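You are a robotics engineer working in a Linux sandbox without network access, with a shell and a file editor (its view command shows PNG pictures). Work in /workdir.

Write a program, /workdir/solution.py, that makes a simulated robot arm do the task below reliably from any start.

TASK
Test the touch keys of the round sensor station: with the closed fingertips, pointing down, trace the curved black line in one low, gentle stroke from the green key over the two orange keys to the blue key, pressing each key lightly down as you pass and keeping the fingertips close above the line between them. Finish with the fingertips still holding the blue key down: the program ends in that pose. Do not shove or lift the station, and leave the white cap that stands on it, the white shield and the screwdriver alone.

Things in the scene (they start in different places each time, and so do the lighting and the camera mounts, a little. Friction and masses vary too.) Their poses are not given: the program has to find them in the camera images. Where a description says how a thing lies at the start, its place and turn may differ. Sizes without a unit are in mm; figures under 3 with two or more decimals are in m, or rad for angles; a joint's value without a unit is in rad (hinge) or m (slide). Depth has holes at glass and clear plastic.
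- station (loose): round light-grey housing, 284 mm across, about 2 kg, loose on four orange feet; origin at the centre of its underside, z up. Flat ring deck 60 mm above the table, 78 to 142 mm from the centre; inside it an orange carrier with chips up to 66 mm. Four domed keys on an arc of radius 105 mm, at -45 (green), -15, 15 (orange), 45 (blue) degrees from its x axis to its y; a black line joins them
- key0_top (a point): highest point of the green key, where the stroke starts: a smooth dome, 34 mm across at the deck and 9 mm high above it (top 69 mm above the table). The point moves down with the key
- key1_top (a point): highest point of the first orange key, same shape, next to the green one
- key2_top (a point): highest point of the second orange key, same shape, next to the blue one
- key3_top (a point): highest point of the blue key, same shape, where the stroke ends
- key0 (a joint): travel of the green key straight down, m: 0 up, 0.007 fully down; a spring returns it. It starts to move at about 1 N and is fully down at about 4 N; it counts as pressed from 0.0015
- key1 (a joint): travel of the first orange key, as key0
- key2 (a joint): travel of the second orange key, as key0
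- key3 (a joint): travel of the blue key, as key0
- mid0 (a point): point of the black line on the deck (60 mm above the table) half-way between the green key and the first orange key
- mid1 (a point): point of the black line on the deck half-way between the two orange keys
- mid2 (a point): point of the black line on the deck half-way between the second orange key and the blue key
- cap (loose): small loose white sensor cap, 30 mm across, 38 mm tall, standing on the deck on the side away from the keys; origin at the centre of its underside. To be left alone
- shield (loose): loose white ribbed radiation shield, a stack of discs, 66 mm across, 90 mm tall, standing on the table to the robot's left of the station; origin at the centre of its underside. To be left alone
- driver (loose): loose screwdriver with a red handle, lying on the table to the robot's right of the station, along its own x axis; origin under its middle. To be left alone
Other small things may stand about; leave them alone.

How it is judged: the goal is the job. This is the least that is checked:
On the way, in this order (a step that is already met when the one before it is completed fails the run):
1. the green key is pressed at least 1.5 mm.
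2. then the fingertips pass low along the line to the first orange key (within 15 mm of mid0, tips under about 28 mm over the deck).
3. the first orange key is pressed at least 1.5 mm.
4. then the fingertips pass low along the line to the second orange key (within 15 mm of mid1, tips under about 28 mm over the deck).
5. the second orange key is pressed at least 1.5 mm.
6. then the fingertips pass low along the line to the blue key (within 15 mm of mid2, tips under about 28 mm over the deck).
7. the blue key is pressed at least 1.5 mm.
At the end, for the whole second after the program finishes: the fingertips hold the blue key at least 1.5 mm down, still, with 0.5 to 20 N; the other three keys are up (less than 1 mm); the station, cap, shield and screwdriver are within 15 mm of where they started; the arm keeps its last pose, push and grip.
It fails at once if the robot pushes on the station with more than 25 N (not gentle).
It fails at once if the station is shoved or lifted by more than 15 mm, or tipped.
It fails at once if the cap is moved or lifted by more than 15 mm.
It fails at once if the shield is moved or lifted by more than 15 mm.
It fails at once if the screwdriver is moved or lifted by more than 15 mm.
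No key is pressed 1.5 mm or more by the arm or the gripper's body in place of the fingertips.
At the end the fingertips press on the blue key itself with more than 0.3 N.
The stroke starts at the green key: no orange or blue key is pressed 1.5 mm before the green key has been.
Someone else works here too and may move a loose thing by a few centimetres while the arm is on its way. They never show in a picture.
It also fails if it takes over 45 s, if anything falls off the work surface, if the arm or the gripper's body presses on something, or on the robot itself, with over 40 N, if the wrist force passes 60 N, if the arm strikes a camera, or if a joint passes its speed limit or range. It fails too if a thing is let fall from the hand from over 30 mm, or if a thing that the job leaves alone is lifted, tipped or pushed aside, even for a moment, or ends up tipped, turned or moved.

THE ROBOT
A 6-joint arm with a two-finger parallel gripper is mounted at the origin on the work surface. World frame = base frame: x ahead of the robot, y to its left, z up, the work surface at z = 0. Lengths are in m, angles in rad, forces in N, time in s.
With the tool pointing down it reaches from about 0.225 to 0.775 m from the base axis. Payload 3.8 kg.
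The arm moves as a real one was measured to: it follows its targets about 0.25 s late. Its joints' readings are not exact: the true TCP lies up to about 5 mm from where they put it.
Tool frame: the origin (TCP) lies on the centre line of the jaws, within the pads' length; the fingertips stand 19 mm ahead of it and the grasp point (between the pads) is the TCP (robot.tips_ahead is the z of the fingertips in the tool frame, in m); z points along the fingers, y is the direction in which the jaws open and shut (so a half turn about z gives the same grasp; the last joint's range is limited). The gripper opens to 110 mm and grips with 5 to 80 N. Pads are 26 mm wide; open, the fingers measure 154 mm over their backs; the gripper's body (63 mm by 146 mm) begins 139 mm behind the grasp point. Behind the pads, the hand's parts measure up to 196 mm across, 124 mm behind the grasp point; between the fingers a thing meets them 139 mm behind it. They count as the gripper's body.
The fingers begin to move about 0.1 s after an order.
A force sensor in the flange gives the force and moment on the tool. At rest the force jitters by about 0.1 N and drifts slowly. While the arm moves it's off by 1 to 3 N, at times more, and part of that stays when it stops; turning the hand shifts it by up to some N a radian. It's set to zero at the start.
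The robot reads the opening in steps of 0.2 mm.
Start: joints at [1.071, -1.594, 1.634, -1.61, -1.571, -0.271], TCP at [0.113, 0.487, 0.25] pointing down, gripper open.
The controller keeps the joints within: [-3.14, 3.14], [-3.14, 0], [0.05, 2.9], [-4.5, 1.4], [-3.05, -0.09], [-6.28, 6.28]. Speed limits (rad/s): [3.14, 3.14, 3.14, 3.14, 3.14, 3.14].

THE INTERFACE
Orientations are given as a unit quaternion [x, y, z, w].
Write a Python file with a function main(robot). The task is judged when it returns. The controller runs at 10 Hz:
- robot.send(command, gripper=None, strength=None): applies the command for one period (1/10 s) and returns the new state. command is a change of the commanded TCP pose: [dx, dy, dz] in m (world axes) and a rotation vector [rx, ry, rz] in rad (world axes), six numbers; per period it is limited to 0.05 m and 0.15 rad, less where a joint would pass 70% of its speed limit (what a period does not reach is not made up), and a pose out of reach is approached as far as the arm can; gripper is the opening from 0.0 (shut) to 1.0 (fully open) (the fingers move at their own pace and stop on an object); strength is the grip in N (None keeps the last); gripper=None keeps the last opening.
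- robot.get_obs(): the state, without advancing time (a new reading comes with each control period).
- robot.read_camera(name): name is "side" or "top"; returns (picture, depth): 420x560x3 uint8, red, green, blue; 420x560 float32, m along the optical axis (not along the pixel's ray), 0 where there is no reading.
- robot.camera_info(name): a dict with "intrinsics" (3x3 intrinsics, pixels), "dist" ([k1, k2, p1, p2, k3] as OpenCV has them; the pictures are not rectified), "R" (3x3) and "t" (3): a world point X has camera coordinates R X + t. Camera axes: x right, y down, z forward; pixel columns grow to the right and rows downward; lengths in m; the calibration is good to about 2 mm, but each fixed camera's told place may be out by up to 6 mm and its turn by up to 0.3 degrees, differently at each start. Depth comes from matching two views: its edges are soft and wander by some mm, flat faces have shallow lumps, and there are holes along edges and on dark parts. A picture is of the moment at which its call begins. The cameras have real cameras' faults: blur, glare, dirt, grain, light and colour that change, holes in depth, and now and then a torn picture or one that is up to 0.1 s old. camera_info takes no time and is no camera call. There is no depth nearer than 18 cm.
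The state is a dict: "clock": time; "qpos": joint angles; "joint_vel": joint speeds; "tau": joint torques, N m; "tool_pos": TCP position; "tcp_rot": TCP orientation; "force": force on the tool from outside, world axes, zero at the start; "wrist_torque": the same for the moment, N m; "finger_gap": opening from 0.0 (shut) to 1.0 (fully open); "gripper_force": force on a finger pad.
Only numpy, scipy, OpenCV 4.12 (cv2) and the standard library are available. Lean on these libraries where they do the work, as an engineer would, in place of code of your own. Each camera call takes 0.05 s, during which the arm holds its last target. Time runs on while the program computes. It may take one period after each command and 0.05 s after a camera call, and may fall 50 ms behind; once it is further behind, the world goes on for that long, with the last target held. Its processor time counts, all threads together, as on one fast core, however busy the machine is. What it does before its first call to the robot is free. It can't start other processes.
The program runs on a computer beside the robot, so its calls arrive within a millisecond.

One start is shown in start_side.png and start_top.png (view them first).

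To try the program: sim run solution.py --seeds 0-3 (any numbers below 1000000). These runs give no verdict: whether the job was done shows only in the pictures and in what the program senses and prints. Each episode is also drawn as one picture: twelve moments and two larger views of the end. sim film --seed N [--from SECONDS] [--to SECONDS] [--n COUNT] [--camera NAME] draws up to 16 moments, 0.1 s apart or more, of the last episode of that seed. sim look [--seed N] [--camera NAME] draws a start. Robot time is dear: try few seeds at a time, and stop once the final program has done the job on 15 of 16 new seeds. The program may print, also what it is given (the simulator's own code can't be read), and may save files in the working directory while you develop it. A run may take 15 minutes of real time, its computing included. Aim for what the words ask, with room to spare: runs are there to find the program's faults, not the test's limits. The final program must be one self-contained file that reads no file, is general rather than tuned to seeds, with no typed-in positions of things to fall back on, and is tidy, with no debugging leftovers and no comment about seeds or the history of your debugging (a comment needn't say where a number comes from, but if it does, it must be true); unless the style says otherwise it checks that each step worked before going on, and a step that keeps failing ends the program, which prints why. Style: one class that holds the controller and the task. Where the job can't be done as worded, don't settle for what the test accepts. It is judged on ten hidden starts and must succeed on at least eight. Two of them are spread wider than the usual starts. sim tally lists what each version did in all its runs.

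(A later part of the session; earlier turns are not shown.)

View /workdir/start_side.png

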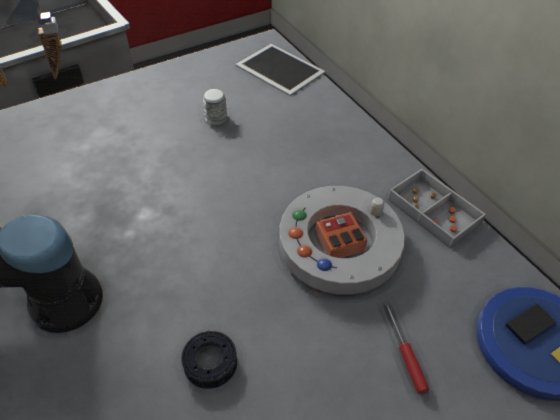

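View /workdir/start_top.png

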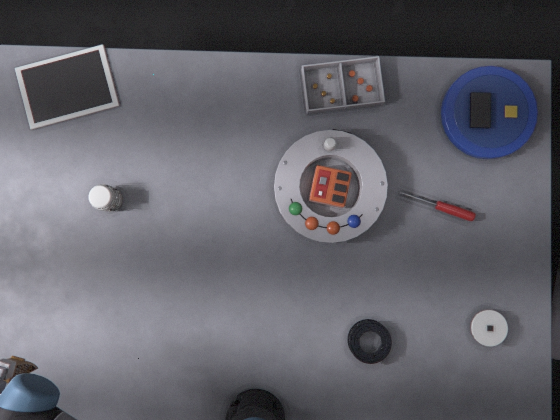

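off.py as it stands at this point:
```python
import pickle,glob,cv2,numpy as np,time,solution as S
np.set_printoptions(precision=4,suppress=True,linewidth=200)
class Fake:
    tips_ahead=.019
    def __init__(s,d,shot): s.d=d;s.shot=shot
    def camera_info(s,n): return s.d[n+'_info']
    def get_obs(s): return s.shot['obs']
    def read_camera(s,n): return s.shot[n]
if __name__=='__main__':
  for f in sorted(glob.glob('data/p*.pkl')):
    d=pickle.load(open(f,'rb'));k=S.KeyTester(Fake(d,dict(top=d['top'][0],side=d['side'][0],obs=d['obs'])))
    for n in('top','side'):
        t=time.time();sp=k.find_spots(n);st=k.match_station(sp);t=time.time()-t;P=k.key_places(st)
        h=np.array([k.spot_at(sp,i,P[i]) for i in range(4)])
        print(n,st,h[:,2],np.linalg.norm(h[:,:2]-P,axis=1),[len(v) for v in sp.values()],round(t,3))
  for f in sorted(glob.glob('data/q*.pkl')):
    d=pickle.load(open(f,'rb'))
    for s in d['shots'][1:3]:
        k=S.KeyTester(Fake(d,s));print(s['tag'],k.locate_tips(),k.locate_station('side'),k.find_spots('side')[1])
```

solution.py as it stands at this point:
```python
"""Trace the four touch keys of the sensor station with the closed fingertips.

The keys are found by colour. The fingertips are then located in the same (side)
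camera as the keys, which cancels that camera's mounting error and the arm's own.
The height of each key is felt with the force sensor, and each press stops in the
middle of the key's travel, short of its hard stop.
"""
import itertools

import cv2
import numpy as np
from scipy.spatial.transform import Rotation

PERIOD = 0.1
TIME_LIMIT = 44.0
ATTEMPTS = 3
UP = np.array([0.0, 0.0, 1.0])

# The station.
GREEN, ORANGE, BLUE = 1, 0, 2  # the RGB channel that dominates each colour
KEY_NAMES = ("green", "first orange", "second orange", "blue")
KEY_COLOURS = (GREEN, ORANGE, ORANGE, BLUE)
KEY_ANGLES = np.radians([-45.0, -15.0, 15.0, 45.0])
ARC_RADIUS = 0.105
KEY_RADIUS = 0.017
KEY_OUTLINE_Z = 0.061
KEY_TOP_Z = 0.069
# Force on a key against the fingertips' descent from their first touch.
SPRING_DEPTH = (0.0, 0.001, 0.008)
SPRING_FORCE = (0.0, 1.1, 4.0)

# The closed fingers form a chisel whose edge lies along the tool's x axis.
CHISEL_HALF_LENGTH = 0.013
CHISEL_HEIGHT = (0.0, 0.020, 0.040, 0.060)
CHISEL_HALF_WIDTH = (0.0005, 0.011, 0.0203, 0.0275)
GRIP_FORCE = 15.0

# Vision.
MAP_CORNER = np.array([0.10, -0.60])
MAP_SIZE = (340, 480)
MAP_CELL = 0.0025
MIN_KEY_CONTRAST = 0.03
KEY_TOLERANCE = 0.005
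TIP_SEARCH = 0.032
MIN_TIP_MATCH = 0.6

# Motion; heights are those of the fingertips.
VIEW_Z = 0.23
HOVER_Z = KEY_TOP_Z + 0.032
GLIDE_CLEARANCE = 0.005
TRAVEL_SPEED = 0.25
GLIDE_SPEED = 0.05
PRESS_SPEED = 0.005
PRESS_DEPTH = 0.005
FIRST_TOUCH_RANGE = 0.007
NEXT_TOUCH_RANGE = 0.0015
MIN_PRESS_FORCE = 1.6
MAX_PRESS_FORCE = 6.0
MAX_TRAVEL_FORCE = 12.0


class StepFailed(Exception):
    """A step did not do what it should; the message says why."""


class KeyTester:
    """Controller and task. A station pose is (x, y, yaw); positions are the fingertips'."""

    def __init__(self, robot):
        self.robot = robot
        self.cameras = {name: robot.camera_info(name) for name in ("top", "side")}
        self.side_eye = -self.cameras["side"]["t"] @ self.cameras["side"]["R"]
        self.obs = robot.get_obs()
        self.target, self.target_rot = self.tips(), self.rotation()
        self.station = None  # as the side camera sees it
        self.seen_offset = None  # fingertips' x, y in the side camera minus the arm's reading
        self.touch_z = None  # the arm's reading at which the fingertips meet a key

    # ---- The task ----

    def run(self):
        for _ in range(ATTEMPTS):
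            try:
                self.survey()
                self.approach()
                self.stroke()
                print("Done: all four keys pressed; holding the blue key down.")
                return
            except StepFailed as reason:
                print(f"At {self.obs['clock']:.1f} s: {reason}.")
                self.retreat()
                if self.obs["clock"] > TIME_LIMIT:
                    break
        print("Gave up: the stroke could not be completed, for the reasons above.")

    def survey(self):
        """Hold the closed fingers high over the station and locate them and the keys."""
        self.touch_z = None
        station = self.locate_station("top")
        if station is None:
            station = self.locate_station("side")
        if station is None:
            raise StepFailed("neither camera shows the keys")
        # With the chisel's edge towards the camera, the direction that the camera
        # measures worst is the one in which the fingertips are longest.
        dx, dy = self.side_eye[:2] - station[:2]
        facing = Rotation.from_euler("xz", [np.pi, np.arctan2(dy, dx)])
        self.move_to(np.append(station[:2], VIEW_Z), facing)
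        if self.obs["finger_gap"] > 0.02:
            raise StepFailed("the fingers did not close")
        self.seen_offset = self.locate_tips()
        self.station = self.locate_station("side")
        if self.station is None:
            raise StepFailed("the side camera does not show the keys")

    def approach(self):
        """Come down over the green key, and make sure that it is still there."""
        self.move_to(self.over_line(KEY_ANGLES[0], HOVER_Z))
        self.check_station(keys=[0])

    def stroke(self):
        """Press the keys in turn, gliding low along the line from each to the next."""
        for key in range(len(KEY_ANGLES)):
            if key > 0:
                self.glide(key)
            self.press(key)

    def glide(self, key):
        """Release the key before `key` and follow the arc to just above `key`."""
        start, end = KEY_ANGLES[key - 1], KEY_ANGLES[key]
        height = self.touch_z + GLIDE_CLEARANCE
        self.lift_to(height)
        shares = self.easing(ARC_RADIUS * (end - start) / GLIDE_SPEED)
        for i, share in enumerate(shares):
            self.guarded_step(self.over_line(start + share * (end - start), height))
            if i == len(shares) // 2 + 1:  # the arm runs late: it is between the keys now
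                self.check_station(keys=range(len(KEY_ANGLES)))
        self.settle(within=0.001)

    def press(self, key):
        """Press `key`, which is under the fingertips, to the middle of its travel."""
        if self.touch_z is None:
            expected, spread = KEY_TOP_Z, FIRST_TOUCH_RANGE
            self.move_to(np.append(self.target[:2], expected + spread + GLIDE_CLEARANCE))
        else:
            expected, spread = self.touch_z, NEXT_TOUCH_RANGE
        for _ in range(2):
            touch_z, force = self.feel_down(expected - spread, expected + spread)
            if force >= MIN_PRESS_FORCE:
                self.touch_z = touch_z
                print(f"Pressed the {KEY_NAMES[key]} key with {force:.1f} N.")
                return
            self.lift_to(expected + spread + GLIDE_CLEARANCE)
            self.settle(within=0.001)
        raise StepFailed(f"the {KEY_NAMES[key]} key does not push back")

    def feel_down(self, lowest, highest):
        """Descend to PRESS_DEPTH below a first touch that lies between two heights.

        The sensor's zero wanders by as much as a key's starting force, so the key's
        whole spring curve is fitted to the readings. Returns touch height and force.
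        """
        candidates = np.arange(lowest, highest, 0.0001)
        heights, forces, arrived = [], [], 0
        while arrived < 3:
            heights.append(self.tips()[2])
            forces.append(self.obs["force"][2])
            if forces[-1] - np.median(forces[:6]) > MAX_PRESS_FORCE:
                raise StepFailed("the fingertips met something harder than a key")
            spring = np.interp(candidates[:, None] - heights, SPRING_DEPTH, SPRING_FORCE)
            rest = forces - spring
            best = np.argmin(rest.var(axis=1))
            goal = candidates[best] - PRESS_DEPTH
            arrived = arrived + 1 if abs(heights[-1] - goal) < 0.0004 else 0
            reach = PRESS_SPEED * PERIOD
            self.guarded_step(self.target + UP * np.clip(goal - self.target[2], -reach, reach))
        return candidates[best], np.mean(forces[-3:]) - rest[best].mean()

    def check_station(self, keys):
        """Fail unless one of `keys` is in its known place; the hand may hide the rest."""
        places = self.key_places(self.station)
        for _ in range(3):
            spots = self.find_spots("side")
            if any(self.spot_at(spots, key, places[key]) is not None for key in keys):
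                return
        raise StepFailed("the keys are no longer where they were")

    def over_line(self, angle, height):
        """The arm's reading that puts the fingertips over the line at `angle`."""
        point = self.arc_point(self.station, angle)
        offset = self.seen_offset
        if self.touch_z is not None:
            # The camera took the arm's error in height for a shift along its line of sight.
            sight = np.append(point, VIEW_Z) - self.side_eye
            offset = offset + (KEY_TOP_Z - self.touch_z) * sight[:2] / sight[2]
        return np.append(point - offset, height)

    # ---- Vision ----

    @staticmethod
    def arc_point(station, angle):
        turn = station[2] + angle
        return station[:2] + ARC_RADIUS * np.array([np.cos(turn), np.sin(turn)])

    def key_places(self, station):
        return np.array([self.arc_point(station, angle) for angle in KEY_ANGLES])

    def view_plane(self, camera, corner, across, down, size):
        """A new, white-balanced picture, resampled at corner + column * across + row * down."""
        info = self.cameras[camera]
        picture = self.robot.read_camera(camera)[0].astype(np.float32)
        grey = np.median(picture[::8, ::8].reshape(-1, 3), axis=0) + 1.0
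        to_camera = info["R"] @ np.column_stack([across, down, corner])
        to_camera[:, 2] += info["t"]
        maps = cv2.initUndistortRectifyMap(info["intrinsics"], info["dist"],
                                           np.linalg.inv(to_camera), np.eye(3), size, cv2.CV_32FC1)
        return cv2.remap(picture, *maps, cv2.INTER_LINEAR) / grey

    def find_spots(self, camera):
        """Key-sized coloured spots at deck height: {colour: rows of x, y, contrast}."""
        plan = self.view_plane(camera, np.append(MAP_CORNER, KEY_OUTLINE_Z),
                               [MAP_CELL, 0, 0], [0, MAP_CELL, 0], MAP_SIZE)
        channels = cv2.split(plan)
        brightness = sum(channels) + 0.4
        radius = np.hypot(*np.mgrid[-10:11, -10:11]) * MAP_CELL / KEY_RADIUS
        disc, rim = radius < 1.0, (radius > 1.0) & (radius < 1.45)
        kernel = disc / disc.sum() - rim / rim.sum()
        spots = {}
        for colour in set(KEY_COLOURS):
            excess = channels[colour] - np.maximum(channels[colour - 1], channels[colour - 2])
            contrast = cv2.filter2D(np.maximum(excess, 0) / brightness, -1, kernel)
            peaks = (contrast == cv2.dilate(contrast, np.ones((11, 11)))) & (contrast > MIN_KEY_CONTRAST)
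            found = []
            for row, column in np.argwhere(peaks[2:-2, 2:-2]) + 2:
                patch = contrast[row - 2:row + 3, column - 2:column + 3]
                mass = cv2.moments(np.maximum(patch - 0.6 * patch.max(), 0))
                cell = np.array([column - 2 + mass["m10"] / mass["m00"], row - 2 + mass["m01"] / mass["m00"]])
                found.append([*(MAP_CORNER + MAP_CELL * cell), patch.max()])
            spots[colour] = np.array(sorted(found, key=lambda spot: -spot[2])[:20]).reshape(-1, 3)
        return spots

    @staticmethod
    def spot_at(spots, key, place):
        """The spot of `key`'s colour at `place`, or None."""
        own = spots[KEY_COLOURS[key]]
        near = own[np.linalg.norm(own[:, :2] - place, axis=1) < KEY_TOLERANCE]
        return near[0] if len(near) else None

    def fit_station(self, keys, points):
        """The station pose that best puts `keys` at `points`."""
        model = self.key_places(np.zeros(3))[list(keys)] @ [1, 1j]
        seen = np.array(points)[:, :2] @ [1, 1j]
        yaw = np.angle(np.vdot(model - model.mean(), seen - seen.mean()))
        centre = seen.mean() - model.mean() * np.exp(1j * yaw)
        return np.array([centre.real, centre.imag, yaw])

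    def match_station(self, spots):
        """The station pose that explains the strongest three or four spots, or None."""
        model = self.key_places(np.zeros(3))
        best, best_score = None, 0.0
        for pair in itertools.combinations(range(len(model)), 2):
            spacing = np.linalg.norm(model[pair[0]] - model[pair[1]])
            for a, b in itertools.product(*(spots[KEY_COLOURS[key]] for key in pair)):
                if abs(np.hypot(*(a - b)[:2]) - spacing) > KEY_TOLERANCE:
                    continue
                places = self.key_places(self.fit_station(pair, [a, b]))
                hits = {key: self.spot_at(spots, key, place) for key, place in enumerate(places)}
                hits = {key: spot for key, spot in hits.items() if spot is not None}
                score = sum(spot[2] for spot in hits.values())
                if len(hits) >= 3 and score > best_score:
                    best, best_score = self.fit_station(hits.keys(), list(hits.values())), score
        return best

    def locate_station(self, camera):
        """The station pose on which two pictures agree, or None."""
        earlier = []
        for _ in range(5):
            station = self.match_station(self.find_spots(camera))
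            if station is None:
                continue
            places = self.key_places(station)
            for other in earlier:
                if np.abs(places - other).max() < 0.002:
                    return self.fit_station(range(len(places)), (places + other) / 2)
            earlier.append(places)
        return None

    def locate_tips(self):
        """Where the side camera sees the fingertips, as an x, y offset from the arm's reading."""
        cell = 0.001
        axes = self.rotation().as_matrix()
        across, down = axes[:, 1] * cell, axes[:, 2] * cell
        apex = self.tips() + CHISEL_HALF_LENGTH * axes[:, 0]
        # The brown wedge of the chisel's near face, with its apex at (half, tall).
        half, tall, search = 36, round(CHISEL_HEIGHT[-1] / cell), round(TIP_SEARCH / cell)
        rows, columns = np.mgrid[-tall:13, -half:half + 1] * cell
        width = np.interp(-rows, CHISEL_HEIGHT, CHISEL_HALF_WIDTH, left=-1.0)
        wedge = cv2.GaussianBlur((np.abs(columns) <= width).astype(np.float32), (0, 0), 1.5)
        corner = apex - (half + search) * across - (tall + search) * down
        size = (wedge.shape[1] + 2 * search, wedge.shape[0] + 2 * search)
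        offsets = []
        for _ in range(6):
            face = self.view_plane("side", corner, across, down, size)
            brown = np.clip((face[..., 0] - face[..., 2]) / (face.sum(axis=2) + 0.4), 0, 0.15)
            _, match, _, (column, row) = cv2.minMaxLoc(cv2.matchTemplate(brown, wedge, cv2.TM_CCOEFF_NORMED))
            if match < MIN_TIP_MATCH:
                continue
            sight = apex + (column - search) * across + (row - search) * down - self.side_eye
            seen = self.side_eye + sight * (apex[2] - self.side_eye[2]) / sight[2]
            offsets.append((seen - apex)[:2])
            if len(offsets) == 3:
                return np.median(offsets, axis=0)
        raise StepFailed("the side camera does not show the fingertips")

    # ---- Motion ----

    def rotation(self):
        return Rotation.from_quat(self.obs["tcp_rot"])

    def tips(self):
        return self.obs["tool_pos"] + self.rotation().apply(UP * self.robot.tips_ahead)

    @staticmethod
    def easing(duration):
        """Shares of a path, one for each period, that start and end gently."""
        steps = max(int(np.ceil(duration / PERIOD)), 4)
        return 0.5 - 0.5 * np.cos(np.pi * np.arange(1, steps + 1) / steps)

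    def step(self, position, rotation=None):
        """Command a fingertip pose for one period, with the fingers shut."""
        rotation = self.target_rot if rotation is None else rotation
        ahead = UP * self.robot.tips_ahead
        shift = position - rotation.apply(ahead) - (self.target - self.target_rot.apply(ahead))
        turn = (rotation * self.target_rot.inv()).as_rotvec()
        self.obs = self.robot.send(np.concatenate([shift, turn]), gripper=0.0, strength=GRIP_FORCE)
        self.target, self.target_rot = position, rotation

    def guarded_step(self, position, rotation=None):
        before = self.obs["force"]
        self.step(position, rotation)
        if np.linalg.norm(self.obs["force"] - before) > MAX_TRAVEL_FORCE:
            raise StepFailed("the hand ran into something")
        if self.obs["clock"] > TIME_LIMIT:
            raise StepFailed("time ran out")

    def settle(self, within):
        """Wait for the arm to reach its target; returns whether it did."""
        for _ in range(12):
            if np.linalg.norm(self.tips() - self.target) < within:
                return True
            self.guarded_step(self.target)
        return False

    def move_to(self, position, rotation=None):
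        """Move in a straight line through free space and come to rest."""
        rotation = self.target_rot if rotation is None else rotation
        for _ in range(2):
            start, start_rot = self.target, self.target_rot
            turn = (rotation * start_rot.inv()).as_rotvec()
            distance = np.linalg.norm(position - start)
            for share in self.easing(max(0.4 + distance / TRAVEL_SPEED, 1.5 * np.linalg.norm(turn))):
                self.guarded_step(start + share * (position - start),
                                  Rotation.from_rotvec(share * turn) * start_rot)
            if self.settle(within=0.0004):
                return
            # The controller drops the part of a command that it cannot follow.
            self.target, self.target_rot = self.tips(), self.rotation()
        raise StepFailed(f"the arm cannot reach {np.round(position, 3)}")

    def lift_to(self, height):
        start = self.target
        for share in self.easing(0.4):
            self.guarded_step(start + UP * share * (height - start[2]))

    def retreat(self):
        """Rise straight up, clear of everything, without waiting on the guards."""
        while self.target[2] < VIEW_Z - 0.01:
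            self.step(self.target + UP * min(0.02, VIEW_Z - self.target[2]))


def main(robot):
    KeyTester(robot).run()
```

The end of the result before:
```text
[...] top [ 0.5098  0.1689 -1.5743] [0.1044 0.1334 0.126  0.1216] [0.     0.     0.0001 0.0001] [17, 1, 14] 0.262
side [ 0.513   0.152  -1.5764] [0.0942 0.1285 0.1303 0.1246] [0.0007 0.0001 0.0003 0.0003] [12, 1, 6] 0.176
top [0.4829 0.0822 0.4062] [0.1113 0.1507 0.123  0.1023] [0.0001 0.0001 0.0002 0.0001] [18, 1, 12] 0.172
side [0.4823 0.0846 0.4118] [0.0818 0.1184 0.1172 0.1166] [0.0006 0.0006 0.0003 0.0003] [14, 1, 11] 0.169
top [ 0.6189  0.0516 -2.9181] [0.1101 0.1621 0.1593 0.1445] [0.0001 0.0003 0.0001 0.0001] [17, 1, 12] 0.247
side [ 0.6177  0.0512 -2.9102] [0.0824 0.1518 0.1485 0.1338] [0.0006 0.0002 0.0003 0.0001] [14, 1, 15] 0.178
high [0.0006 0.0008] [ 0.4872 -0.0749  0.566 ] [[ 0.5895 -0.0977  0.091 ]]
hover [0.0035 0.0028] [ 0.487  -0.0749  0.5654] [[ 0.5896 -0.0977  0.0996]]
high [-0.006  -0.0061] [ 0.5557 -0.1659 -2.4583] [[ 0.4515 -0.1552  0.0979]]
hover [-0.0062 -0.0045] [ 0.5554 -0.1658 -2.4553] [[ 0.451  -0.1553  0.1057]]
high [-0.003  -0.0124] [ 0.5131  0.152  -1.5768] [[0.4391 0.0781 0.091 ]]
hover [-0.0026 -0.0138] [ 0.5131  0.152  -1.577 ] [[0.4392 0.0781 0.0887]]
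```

```bash
cd /workdir; cat > prof.py <<'E'
from off import *
import cProfile,pstats
cv2.setNumThreads(1)
d=pickle.load(open(sorted(glob.glob('data/p*.pkl'))[0],'rb'));k=S.KeyTester(Fake(d,dict(top=d['top'][0],side=d['side'][0],obs=d['obs'])))
k.find_spots('side')
cProfile.run("for i in range(10): k.match_station(k.find_spots('side'))",'o.prof');pstats.Stats('o.prof').sort_stats('tottime').print_stats(10)
E
python3 prof.py
```

```text
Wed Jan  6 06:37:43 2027    o.prof

         29013 function calls in 2.068 seconds

   Ordered by: internal time
   List reduced from 121 to 10 due to restriction <10>

   ncalls  tottime  percall  cumtime  percall filename:lineno(function)
       30    1.710    0.057    1.710    0.057 {filter2D}
      230    0.086    0.000    0.086    0.000 {moments}
       10    0.048    0.005    0.048    0.005 {remap}
       10    0.039    0.004    1.986    0.199 /workdir/solution.py:219(find_spots)
       10    0.028    0.003    0.078    0.008 /workdir/solution.py:257(match_station)
       10    0.025    0.003    0.100    0.010 /workdir/solution.py:208(view_plane)
       30    0.016    0.001    0.016    0.001 {method 'nonzero' of 'numpy.ndarray' objects}
       20    0.013    0.001    0.013    0.001 {method 'astype' of 'numpy.ndarray' objects}
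       30    0.012    0.000    0.012    0.000 {dilate}
     1360    0.010    0.000    0.011    0.000 /workdir/solution.py:200(arc_point)
```

```bash
cd /workdir; python3 - <<'E'
s=open('solution.py').read()
s=s.replace('''MAP_CORNER = np.array([0.10, -0.60])
MAP_SIZE = (340, 480)
''','''WORKSPACE = np.array([[0.10, -0.60], [0.95, 0.60]])  # opposite corners of the searched area
''')
s=s.replace('''    def find_spots(self, camera):
        """Key-sized coloured spots at deck height: {colour: rows of x, y, contrast}."""
        plan = self.view_plane(camera, np.append(MAP_CORNER, KEY_OUTLINE_Z),
                               [MAP_CELL, 0, 0], [0, MAP_CELL, 0], MAP_SIZE)
''','''    def find_spots(self, camera, area=WORKSPACE):
        """Key-sized coloured spots at deck height: {colour: rows of x, y, contrast}."""
        size = tuple(int(side / MAP_CELL) for side in area[1] - area[0])
        plan = self.view_plane(camera, np.append(area[0], KEY_OUTLINE_Z),
                               [MAP_CELL, 0, 0], [0, MAP_CELL, 0], size)
''')
s=s.replace("*(MAP_CORNER + MAP","*(area[0] + MAP")
s=s.replace("kernel = disc / disc.sum() - rim / rim.sum()","kernel = (disc / disc.sum() - rim / rim.sum()).astype(np.float32)")
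s=s.replace('''        for _ in range(3):
            spots = self.find_spots("side")
''','''        area = np.array([places.min(axis=0) - 3 * KEY_RADIUS, places.max(axis=0) + 3 * KEY_RADIUS])
        for _ in range(3):
            spots = self.find_spots("side", area)
''')
s=s.replace('''def main(robot):
''','''def main(robot):
    cv2.setNumThreads(1)
''')
open('solution.py','w').write(s)
E
python3 prof.py | head -14
cat > tail.txt <<'E'


import pickle, time, os
class Dev(KeyTester):
    def __init__(s, robot):
        s.log=[]; s.shots=[]; s.notes=[]; super().__init__(robot)
    def step(s, *a):
        super().step(*a); s.log.append(np.r_[s.obs['clock'], s.target, s.tips(), s.obs['force']])
    def locate_station(s, c):
        r=super().locate_station(c); print('  t=%.1f'%s.obs['clock'], c, None if r is None else r.round(4)); return r
    def locate_tips(s):
        r=super().locate_tips(); print('  tips', (r*1e3).round(1)); return r
    def feel_down(s,a,b):
        n=len(s.log); r=super().feel_down(a,b); f=np.array(s.log[n:])[:,7:]; df=f[-3:].mean(0)-f[:5].mean(0)
        print('  t=%.1f touch %.1f  dF'%(s.obs['clock'], r[0]*1e3), df.round(1))
        s.shots.append((s.robot.read_camera('side')[0], s.tips()+np.r_[s.seen_offset,0])); return r
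def main(robot):
    cv2.setNumThreads(1)
    k=Dev(robot); k.run()
    pickle.dump(dict(log=np.array(k.log), shots=k.shots, info=k.cameras), open('data/r%d.pkl'%(time.time()*1000),'wb'))
E
cat > v5.py <<'E'
import pickle,glob,cv2,numpy as np
out=[]
for f in sorted(glob.glob('data/r*.pkl')):
    d=pickle.load(open(f,'rb'));I=d['info']['side'];row=[]
    for im,p in d['shots'][-4:]:
        u,v=cv2.projectPoints(p[None],cv2.Rodrigues(I['R'])[0],I['t'],I['intrinsics'],I['dist'])[0].ravel()
        row.append(cv2.resize(cv2.getRectSubPix(im,(61,45),(u,v-3))[...,::-1],None,fx=6,fy=6,interpolation=cv2.INTER_CUBIC))
    while len(row)<4: row.append(np.zeros((270,366,3),np.uint8))
    L=d['log'];g=np.full((270,600,3),255,np.uint8)
    for y,c in(((L[:,6]-.06)*1e4,(255,0,0)),(L[:,9]*30+60,(0,0,255))):
        cv2.polylines(g,[np.c_[L[:,0]*20,270-y].astype(np.int32)],False,c)
    out.append(np.hstack(row+[g]))
cv2.imwrite('a.png',np.vstack(out))
E
cat solution.py tail.txt > dev.py; sim run dev.py --seeds 0-3; python3 v5.py
```

View /workdir/a.png

```text
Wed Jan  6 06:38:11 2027    o.prof

         29053 function calls in 1.905 seconds

   Ordered by: internal time
   List reduced from 122 to 10 due to restriction <10>

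   ncalls  tottime  percall  cumtime  percall filename:lineno(function)
       30    1.575    0.053    1.575    0.053 {filter2D}
      230    0.081    0.000    0.081    0.000 {moments}
       10    0.039    0.004    0.039    0.004 {remap}
       10    0.038    0.004    1.826    0.183 /workdir/solution.py:219(find_spots)
       10    0.028    0.003    0.075    0.007 /workdir/solution.py:258(match_station)
       10    0.021    0.002    0.085    0.009 /workdir/solution.py:208(view_plane)
seed 0: ran (25.58 s, 0.13 s of it while the program computed)
  peaks (forces smoothed over 0.04 s; joint_speed as a share of its limit): {'wrist_N': 2.57, 'joint_speed': 0.29}
  printed:
      t=0.0 top [ 0.5638 -0.1617 -2.4567]
      tips [-8.3 -7.3]
      t=4.3 side [ 0.5558 -0.1659 -2.4583]
      t=10.8 touch 71.6  dF [-0.7 -0.2  3. ]
    Pressed the green key with 2.6 N.
      t=15.3 touch 72.0  dF [-0.6 -0.4  2.3]
    Pressed the first orange key with 2.5 N.
      t=19.7 touch 72.8  dF [0.4 0.8 2.9]
    Pressed the second orange key with 2.4 N.
      t=24.2 touch 72.7  dF [-0.2 -0.6  2.1]
    Pressed the blue key with 2.1 N.
    Done: all four keys pressed; holding the blue key down.
seed 1: ran (24.22 s, 0.07 s of it while the program computed)
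  peaks (forces smoothed over 0.04 s; joint_speed as a share of its limit): {'wrist_N': 2.51, 'joint_speed': 0.22}
  printed:
      t=0.0 top [ 0.5098  0.1689 -1.5743]
      tips [ -3.2 -14.1]
      t=3.2 side [ 0.5132  0.152  -1.5768]
      t=9.7 touch 71.6  dF [ 0.1 -0.2  2.8]
    Pressed the green key with 2.6 N.
      t=13.9 touch 73.1  dF [0.  0.6 2.7]
    Pressed the first orange key with 2.5 N.
      t=18.5 touch 72.5  dF [ 0.5 -0.1  3. ]
    Pressed the second orange key with 2.7 N.
      t=22.9 touch 73.0  dF [-0.2  0.9  3. ]
    Pressed the blue key with 2.9 N.
    Done: all four keys pressed; holding the blue key down.
seed 2: ran (25.35 s, 0.2 s of it while the program computed)
  peaks (forces smoothed over 0.04 s; joint_speed as a share of its limit): {'wrist_N': 2.78, 'joint_speed': 0.29}
  printed:
      t=0.0 top [ 0.4878 -0.0797  0.5582]
      tips [1.9 1.1]
      t=3.9 side [ 0.4872 -0.0749  0.5657]
      t=10.5 touch 72.0  dF [-0.2 -0.3  1.9]
    Pressed the green key with 2.2 N.
      t=15.1 touch 71.6  dF [-0.3  1.2  2.8]
    Pressed the first orange key with 2.5 N.
      t=19.3 touch 73.1  dF [-0.6  0.9  2.9]
    Pressed the second orange key with 2.6 N.
      t=24.0 touch 72.4  dF [-0.9 -0.2  3.2]
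    Pressed the blue key with 3.0 N.
    Done: all four keys pressed; holding the blue key down.
seed 3: ran (25.69 s, 0.14 s of it while the program computed)
  peaks (forces smoothed over 0.04 s; joint_speed as a share of its limit): {'wrist_N': 2.52, 'joint_speed': 0.32}
  printed:
      t=0.0 top [ 0.4963 -0.1813  0.1097]
      tips [-3.1 -5.6]
      t=4.2 side [ 0.4953 -0.1807  0.1142]
      t=10.5 touch 72.7  dF [-0.5  0.6  2.5]
    Pressed the green key with 2.5 N.
      t=15.1 touch 72.8  dF [-0.9  0.3  2.3]
    Pressed the first orange key with 2.3 N.
      t=19.7 touch 72.4  dF [-0.6 -0.6  2.8]
    Pressed the second orange key with 2.9 N.
      t=24.3 touch 72.3  dF [-0.8  0.6  2.6]
    Pressed the blue key with 2.7 N.
    Done: all four keys pressed; holding the blue key down.
seed 0 drawn, picture: /workdir/pics/film_13_0.png
seed 1 drawn, picture: /workdir/pics/film_13_1.png
seed 2 drawn, picture: /workdir/pics/film_13_2.png
seed 3 drawn, picture: /workdir/pics/film_13_3.png
4 run
```

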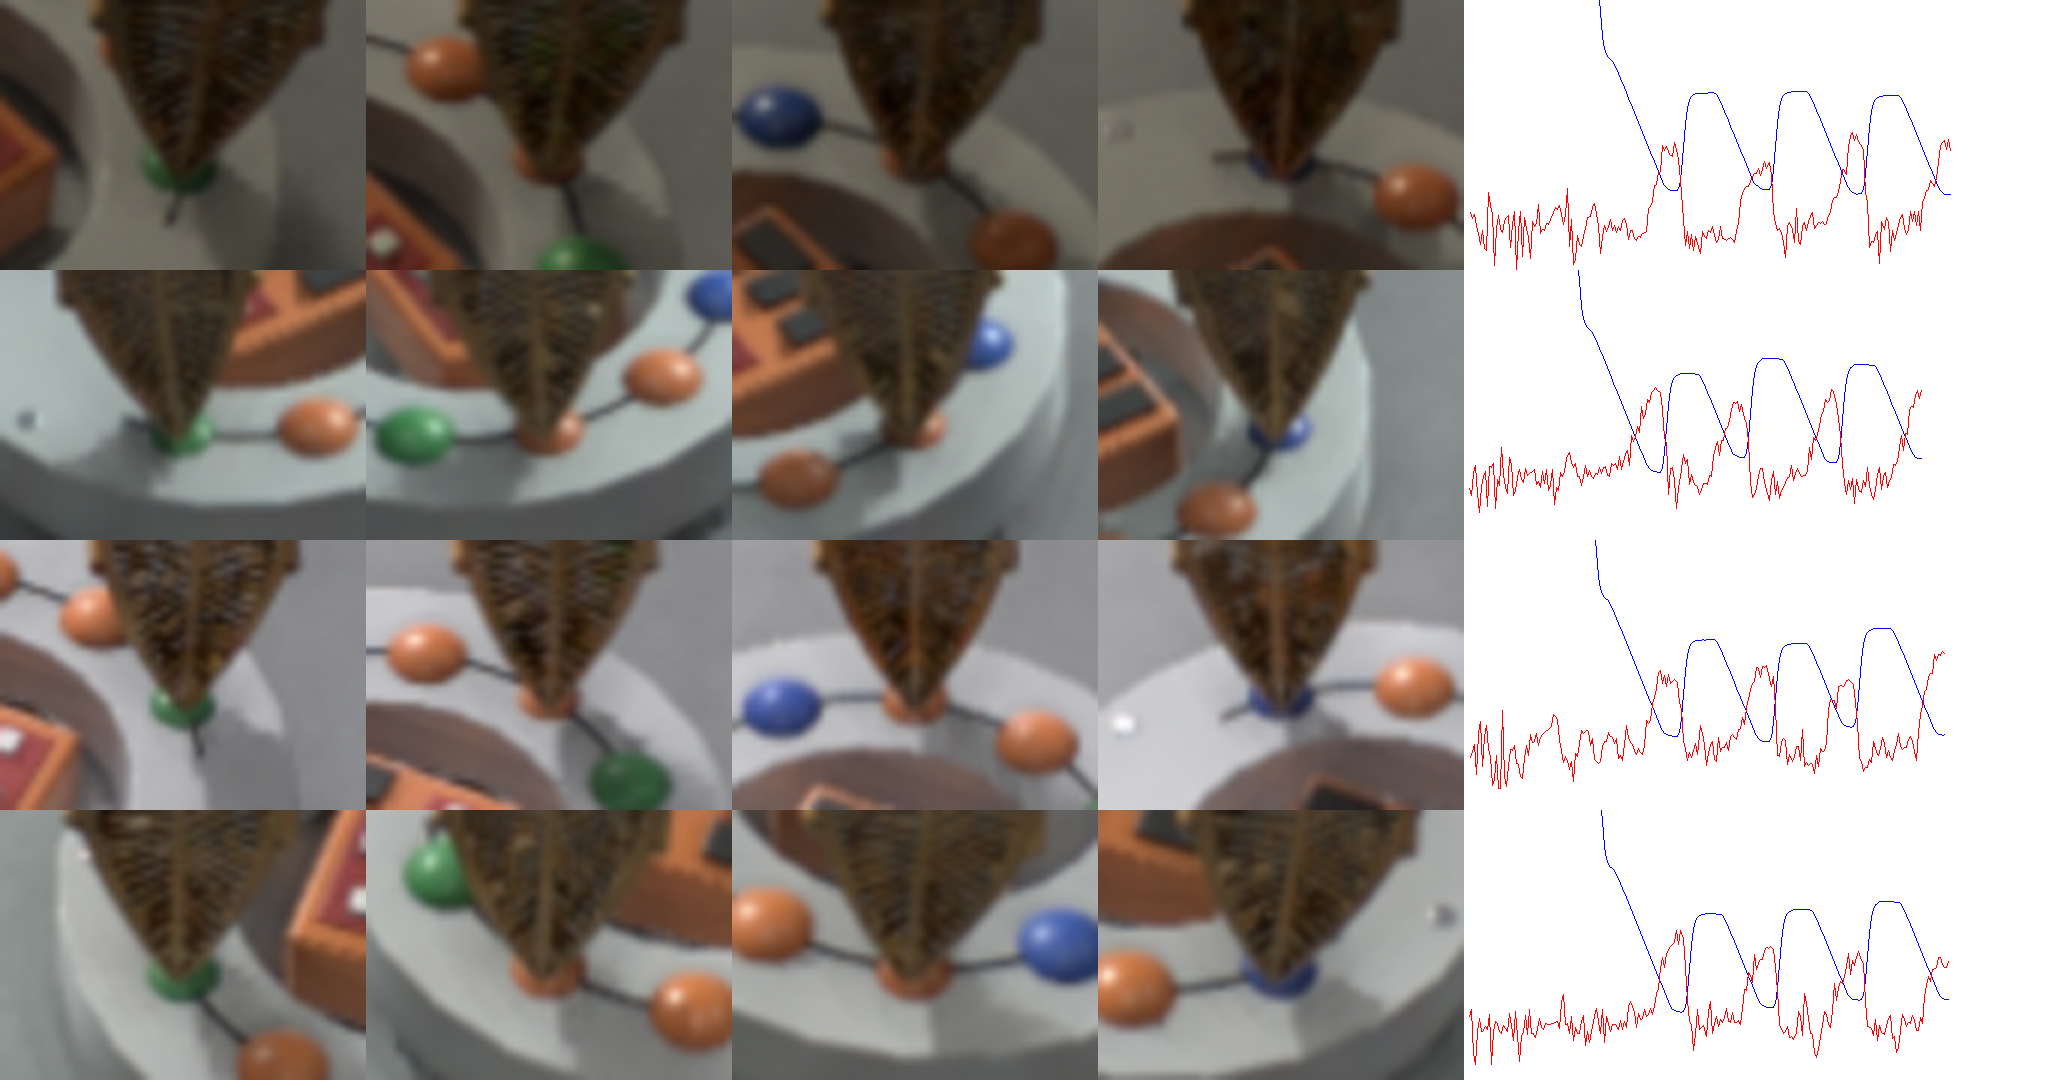

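```bash
cd /workdir; python3 - <<'E'
s=open('solution.py').read()
def r(a,b):
    global s
    assert a in s,a
    s=s.replace(a,b)
r('''PRESS_SPEED = 0.005
PRESS_DEPTH = 0.005
''','''FIRST_PRESS_SPEED = 0.005
NEXT_PRESS_SPEED = 0.008
PRESS_DEPTH = 0.0053
''')
r("expected, spread = KEY_TOP_Z, FIRST_TOUCH_RANGE","expected, spread, speed = KEY_TOP_Z, FIRST_TOUCH_RANGE, FIRST_PRESS_SPEED")
r("expected, spread = self.touch_z, NEXT_TOUCH_RANGE","expected, spread, speed = self.touch_z, NEXT_TOUCH_RANGE, NEXT_PRESS_SPEED")
r("expected + spread)\n            if force","expected + spread, speed)\n            if force")
r("def feel_down(self, lowest, highest):","def feel_down(self, lowest, highest, speed):")
r("reach = PRESS_SPEED * PERIOD","reach = speed * PERIOD")
r("self.touch_z = touch_z\n","self.touch_z = touch_z if key == 0 else (touch_z + expected) / 2\n")
r("< 0.0004 else 0","< 0.0007 else 0")
r("np.median(forces[:6])","np.median(forces[:5])")
r("        self.settle(within=0.001)\n\n    def press","        self.settle(within=0.003)\n\n    def press")
open('solution.py','w').write(s)
s=open('tail.txt').read()
r("feel_down(s,a,b)","feel_down(s,a,b,c)");r("feel_down(a,b)","feel_down(a,b,c)")
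open('tail.txt','w').write(s)
E
mkdir -p old; mv data/r*.pkl old; cat solution.py tail.txt > dev.py; sim run dev.py --seeds 4-9 | grep -v -e Pressed -e printed; python3 v5.py
```

View /workdir/a.png

```text
seed 4: ran (22.41 s, 0.16 s of it while the program computed)
  peaks (forces smoothed over 0.04 s; joint_speed as a share of its limit): {'wrist_N': 2.57, 'joint_speed': 0.23}
      t=0.0 top [ 0.6188  0.0516 -2.9181]
      tips [-8.3 -7.7]
      t=3.8 side [ 0.618   0.0507 -2.9149]
      t=10.1 touch 72.5  dF [-0.6 -0.2  2.1]
      t=13.8 touch 72.4  dF [-0.5 -0.1  2.8]
      t=17.5 touch 72.1  dF [-0.7 -0.   2.4]
      t=21.1 touch 72.6  dF [-0.4 -0.2  2.9]
    Done: all four keys pressed; holding the blue key down.
seed 5: ran (21.88 s, 0.13 s of it while the program computed)
  peaks (forces smoothed over 0.04 s; joint_speed as a share of its limit): {'wrist_N': 2.56, 'joint_speed': 0.25}
      t=0.0 top [0.4829 0.0822 0.4061]
      tips [-1.9 -1.7]
      t=3.3 side [0.4824 0.0845 0.4127]
      t=9.5 touch 73.0  dF [-0.4  0.2  3.2]
      t=13.2 touch 72.5  dF [-0.5 -0.3  2.5]
      t=16.9 touch 72.6  dF [ 0.1 -0.   3.2]
      t=20.5 touch 72.6  dF [-0.5 -0.1  2.4]
    Done: all four keys pressed; holding the blue key down.
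seed 6: ran (23.18 s, 0.23 s of it while the program computed)
  peaks (forces smoothed over 0.04 s; joint_speed as a share of its limit): {'wrist_N': 2.99, 'joint_speed': 0.25}
      t=0.0 top [ 0.5539 -0.0063  0.0372]
      tips [ 0.3 -1.5]
      t=3.8 side [0.5599 0.0013 0.028 ]
      t=10.4 touch 71.6  dF [-0.5  0.3  3.1]
      t=14.1 touch 71.7  dF [-0.5  0.2  2.5]
      t=18.1 touch 71.9  dF [-0.4  0.8  2.3]
      t=21.8 touch 72.1  dF [-0.2 -0.4  2.8]
    Done: all four keys pressed; holding the blue key down.
seed 7: ran (22.38 s, 0.23 s of it while the program computed)
  peaks (forces smoothed over 0.04 s; joint_speed as a share of its limit): {'wrist_N': 3.02, 'joint_speed': 0.29}
      t=0.0 top [ 0.4674 -0.0259  1.3108]
      tips [-5.9 -0.5]
      t=3.6 side [ 0.4644 -0.0205  1.3108]
      t=10.3 touch 71.2  dF [-0.7  0.4  2.5]
      t=13.8 touch 72.4  dF [-0.7 -0.1  3. ]
      t=17.5 touch 71.7  dF [-0.4 -0.2  2.6]
      t=21.0 touch 72.8  dF [-0.5 -0.4  3.1]
    Done: all four keys pressed; holding the blue key down.
seed 8: ran (7.01 s, 1.01 s of it while the program computed)
  peaks (forces smoothed over 0.04 s; joint_speed as a share of its limit): {'wrist_N': 0.58, 'joint_speed': 0.19}
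      t=0.0 top [0.5963 0.204  2.8987]
      tips [ -3.8 -16.1]
      t=3.5 side None
    At 3.5 s: the side camera does not show the keys.
      t=3.5 top None
      t=3.5 side None
    At 3.5 s: neither camera shows the keys.
      t=3.5 top None
      t=3.5 side None
    At 3.5 s: neither camera shows the keys.
    Gave up: the stroke could not be completed, for the reasons above.
seed 9: ran (22.72 s, 0.17 s of it while the program computed)
  peaks (forces smoothed over 0.04 s; joint_speed as a share of its limit): {'wrist_N': 2.76, 'joint_speed': 0.25}
      t=0.0 top [0.5469 0.0235 1.7846]
      tips [-9.6 -4.8]
      t=3.7 side [0.533  0.0248 1.7821]
      t=10.1 touch 72.7  dF [-0.5 -0.2  2.9]
      t=13.9 touch 72.0  dF [-1.  -0.1  2.1]
      t=17.7 touch 71.6  dF [-0.7 -0.7  2.8]
      t=21.4 touch 71.7  dF [-0.4 -0.3  2.2]
    Done: all four keys pressed; holding the blue key down.
seed 4 drawn, picture: /workdir/pics/film_19_4.png
seed 5 drawn, picture: /workdir/pics/film_19_5.png
seed 6 drawn, picture: /workdir/pics/film_19_6.png
seed 7 drawn, picture: /workdir/pics/film_19_7.png
seed 8 drawn, picture: /workdir/pics/film_19_8.png
seed 9 drawn, picture: /workdir/pics/film_19_9.png
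6 run
```

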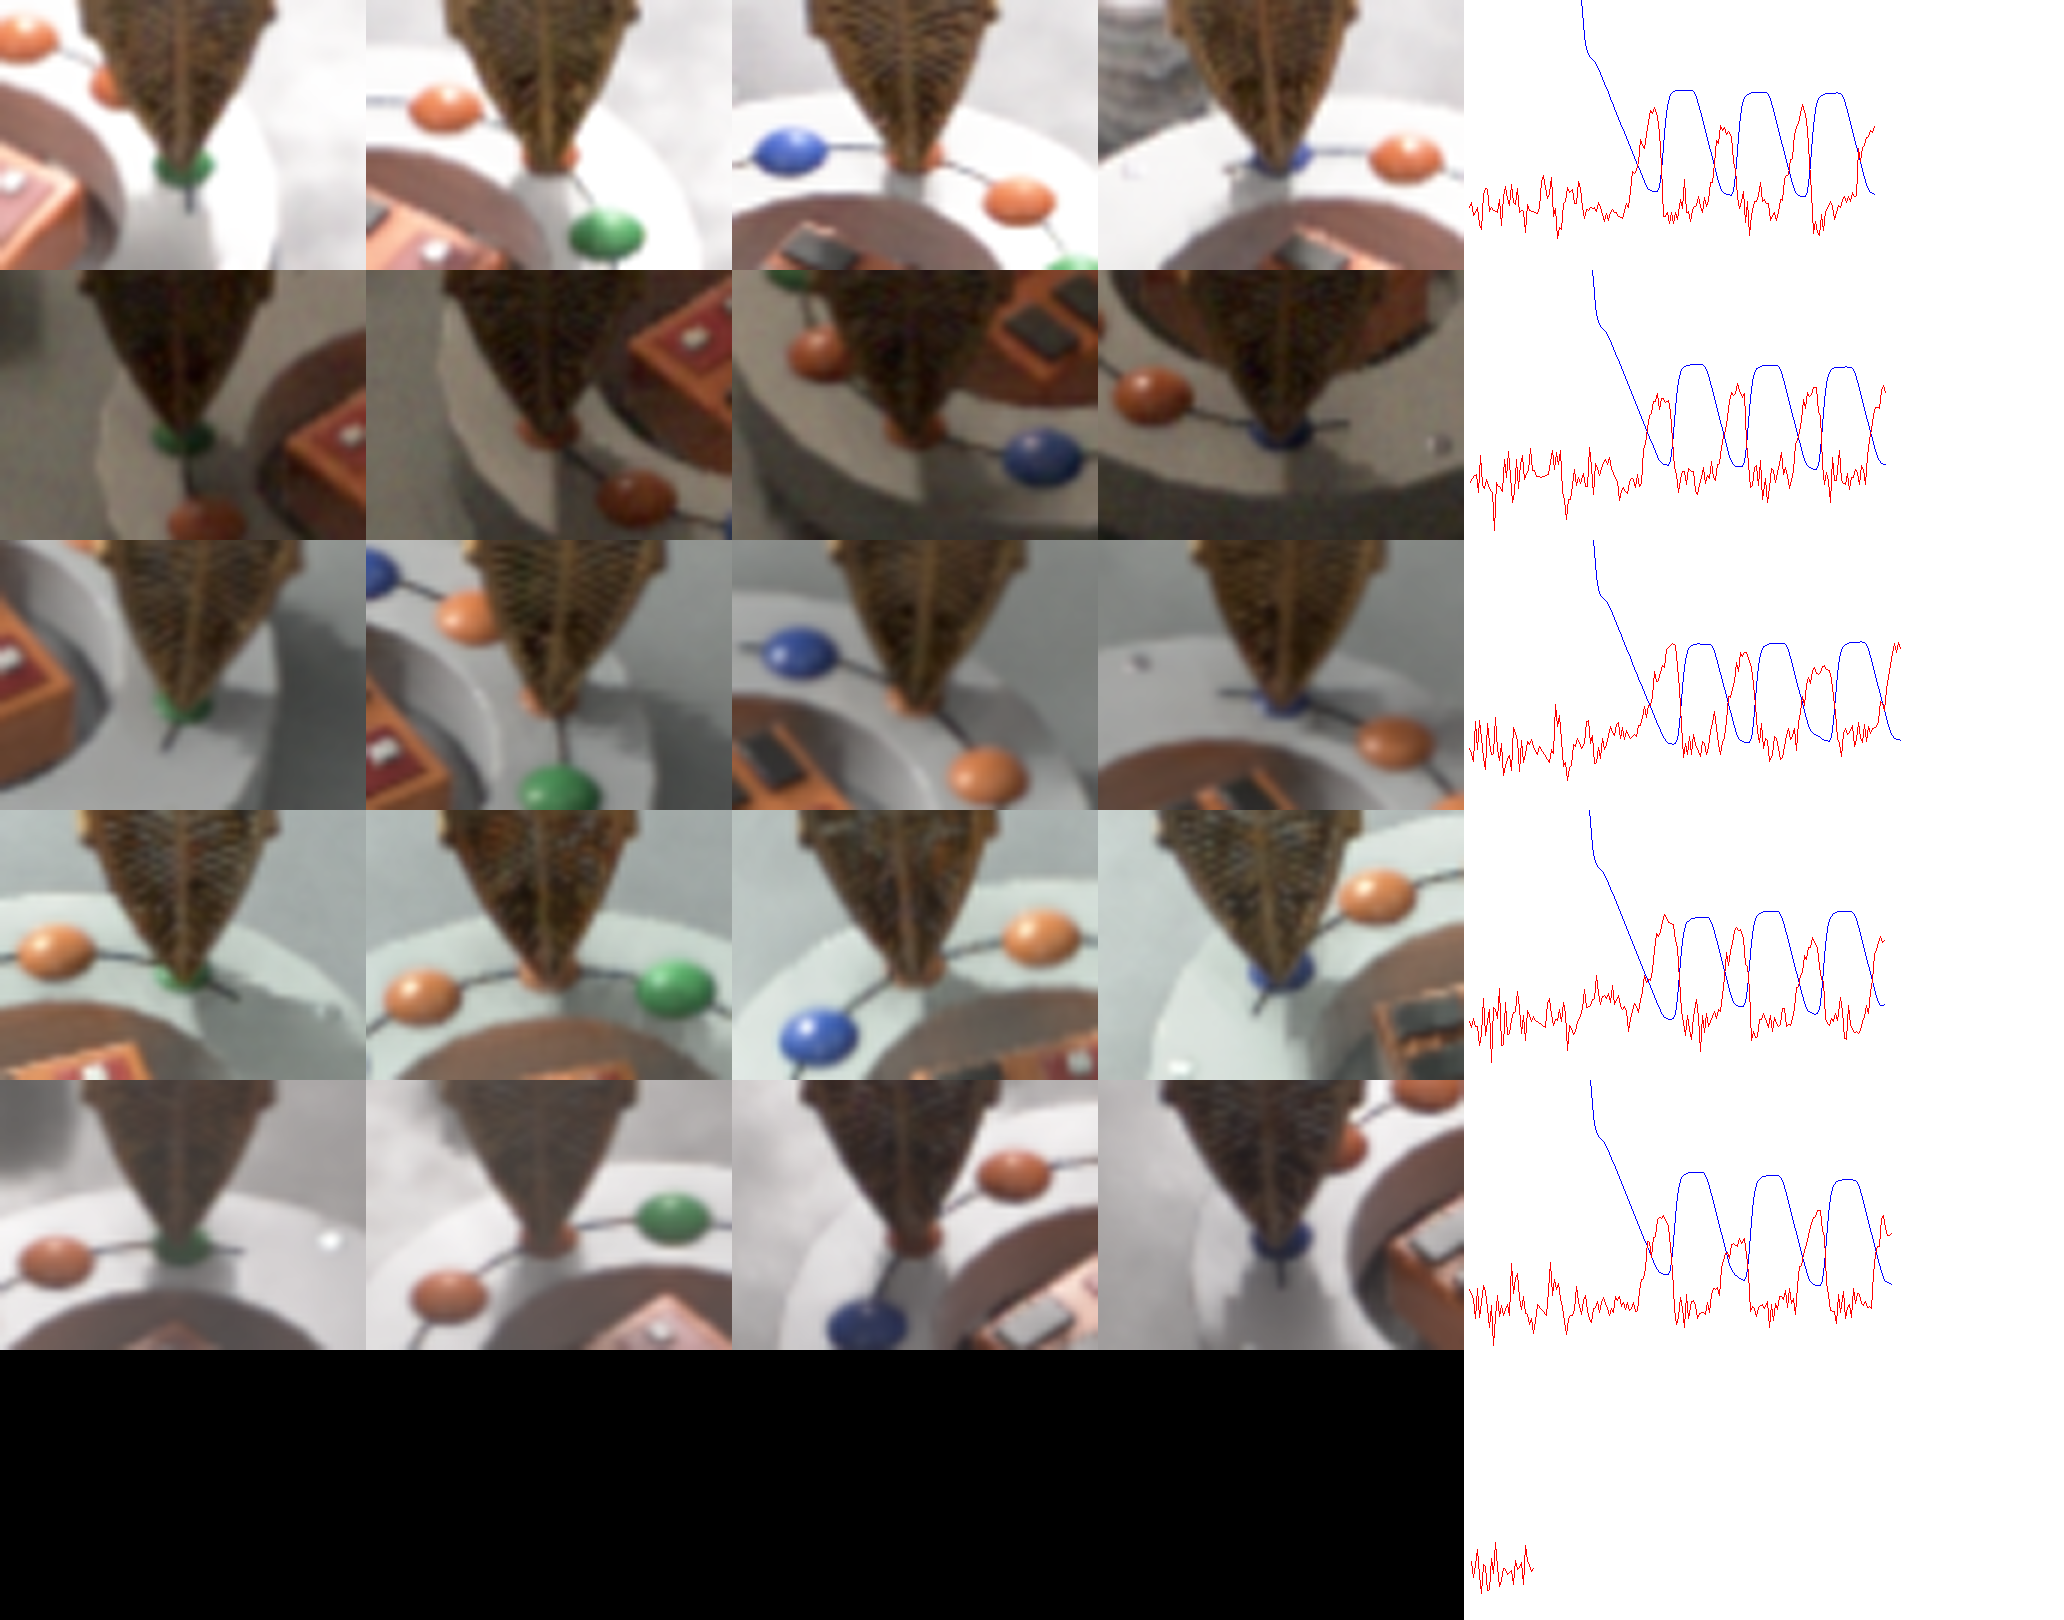

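```bash
cd /workdir; sim film --seed 8 --camera side --from 0 --to 4.5 --n 4
```

View /workdir/pics/film_19_8.png

```text
picture: /workdir/pics/part_0_8.png
```

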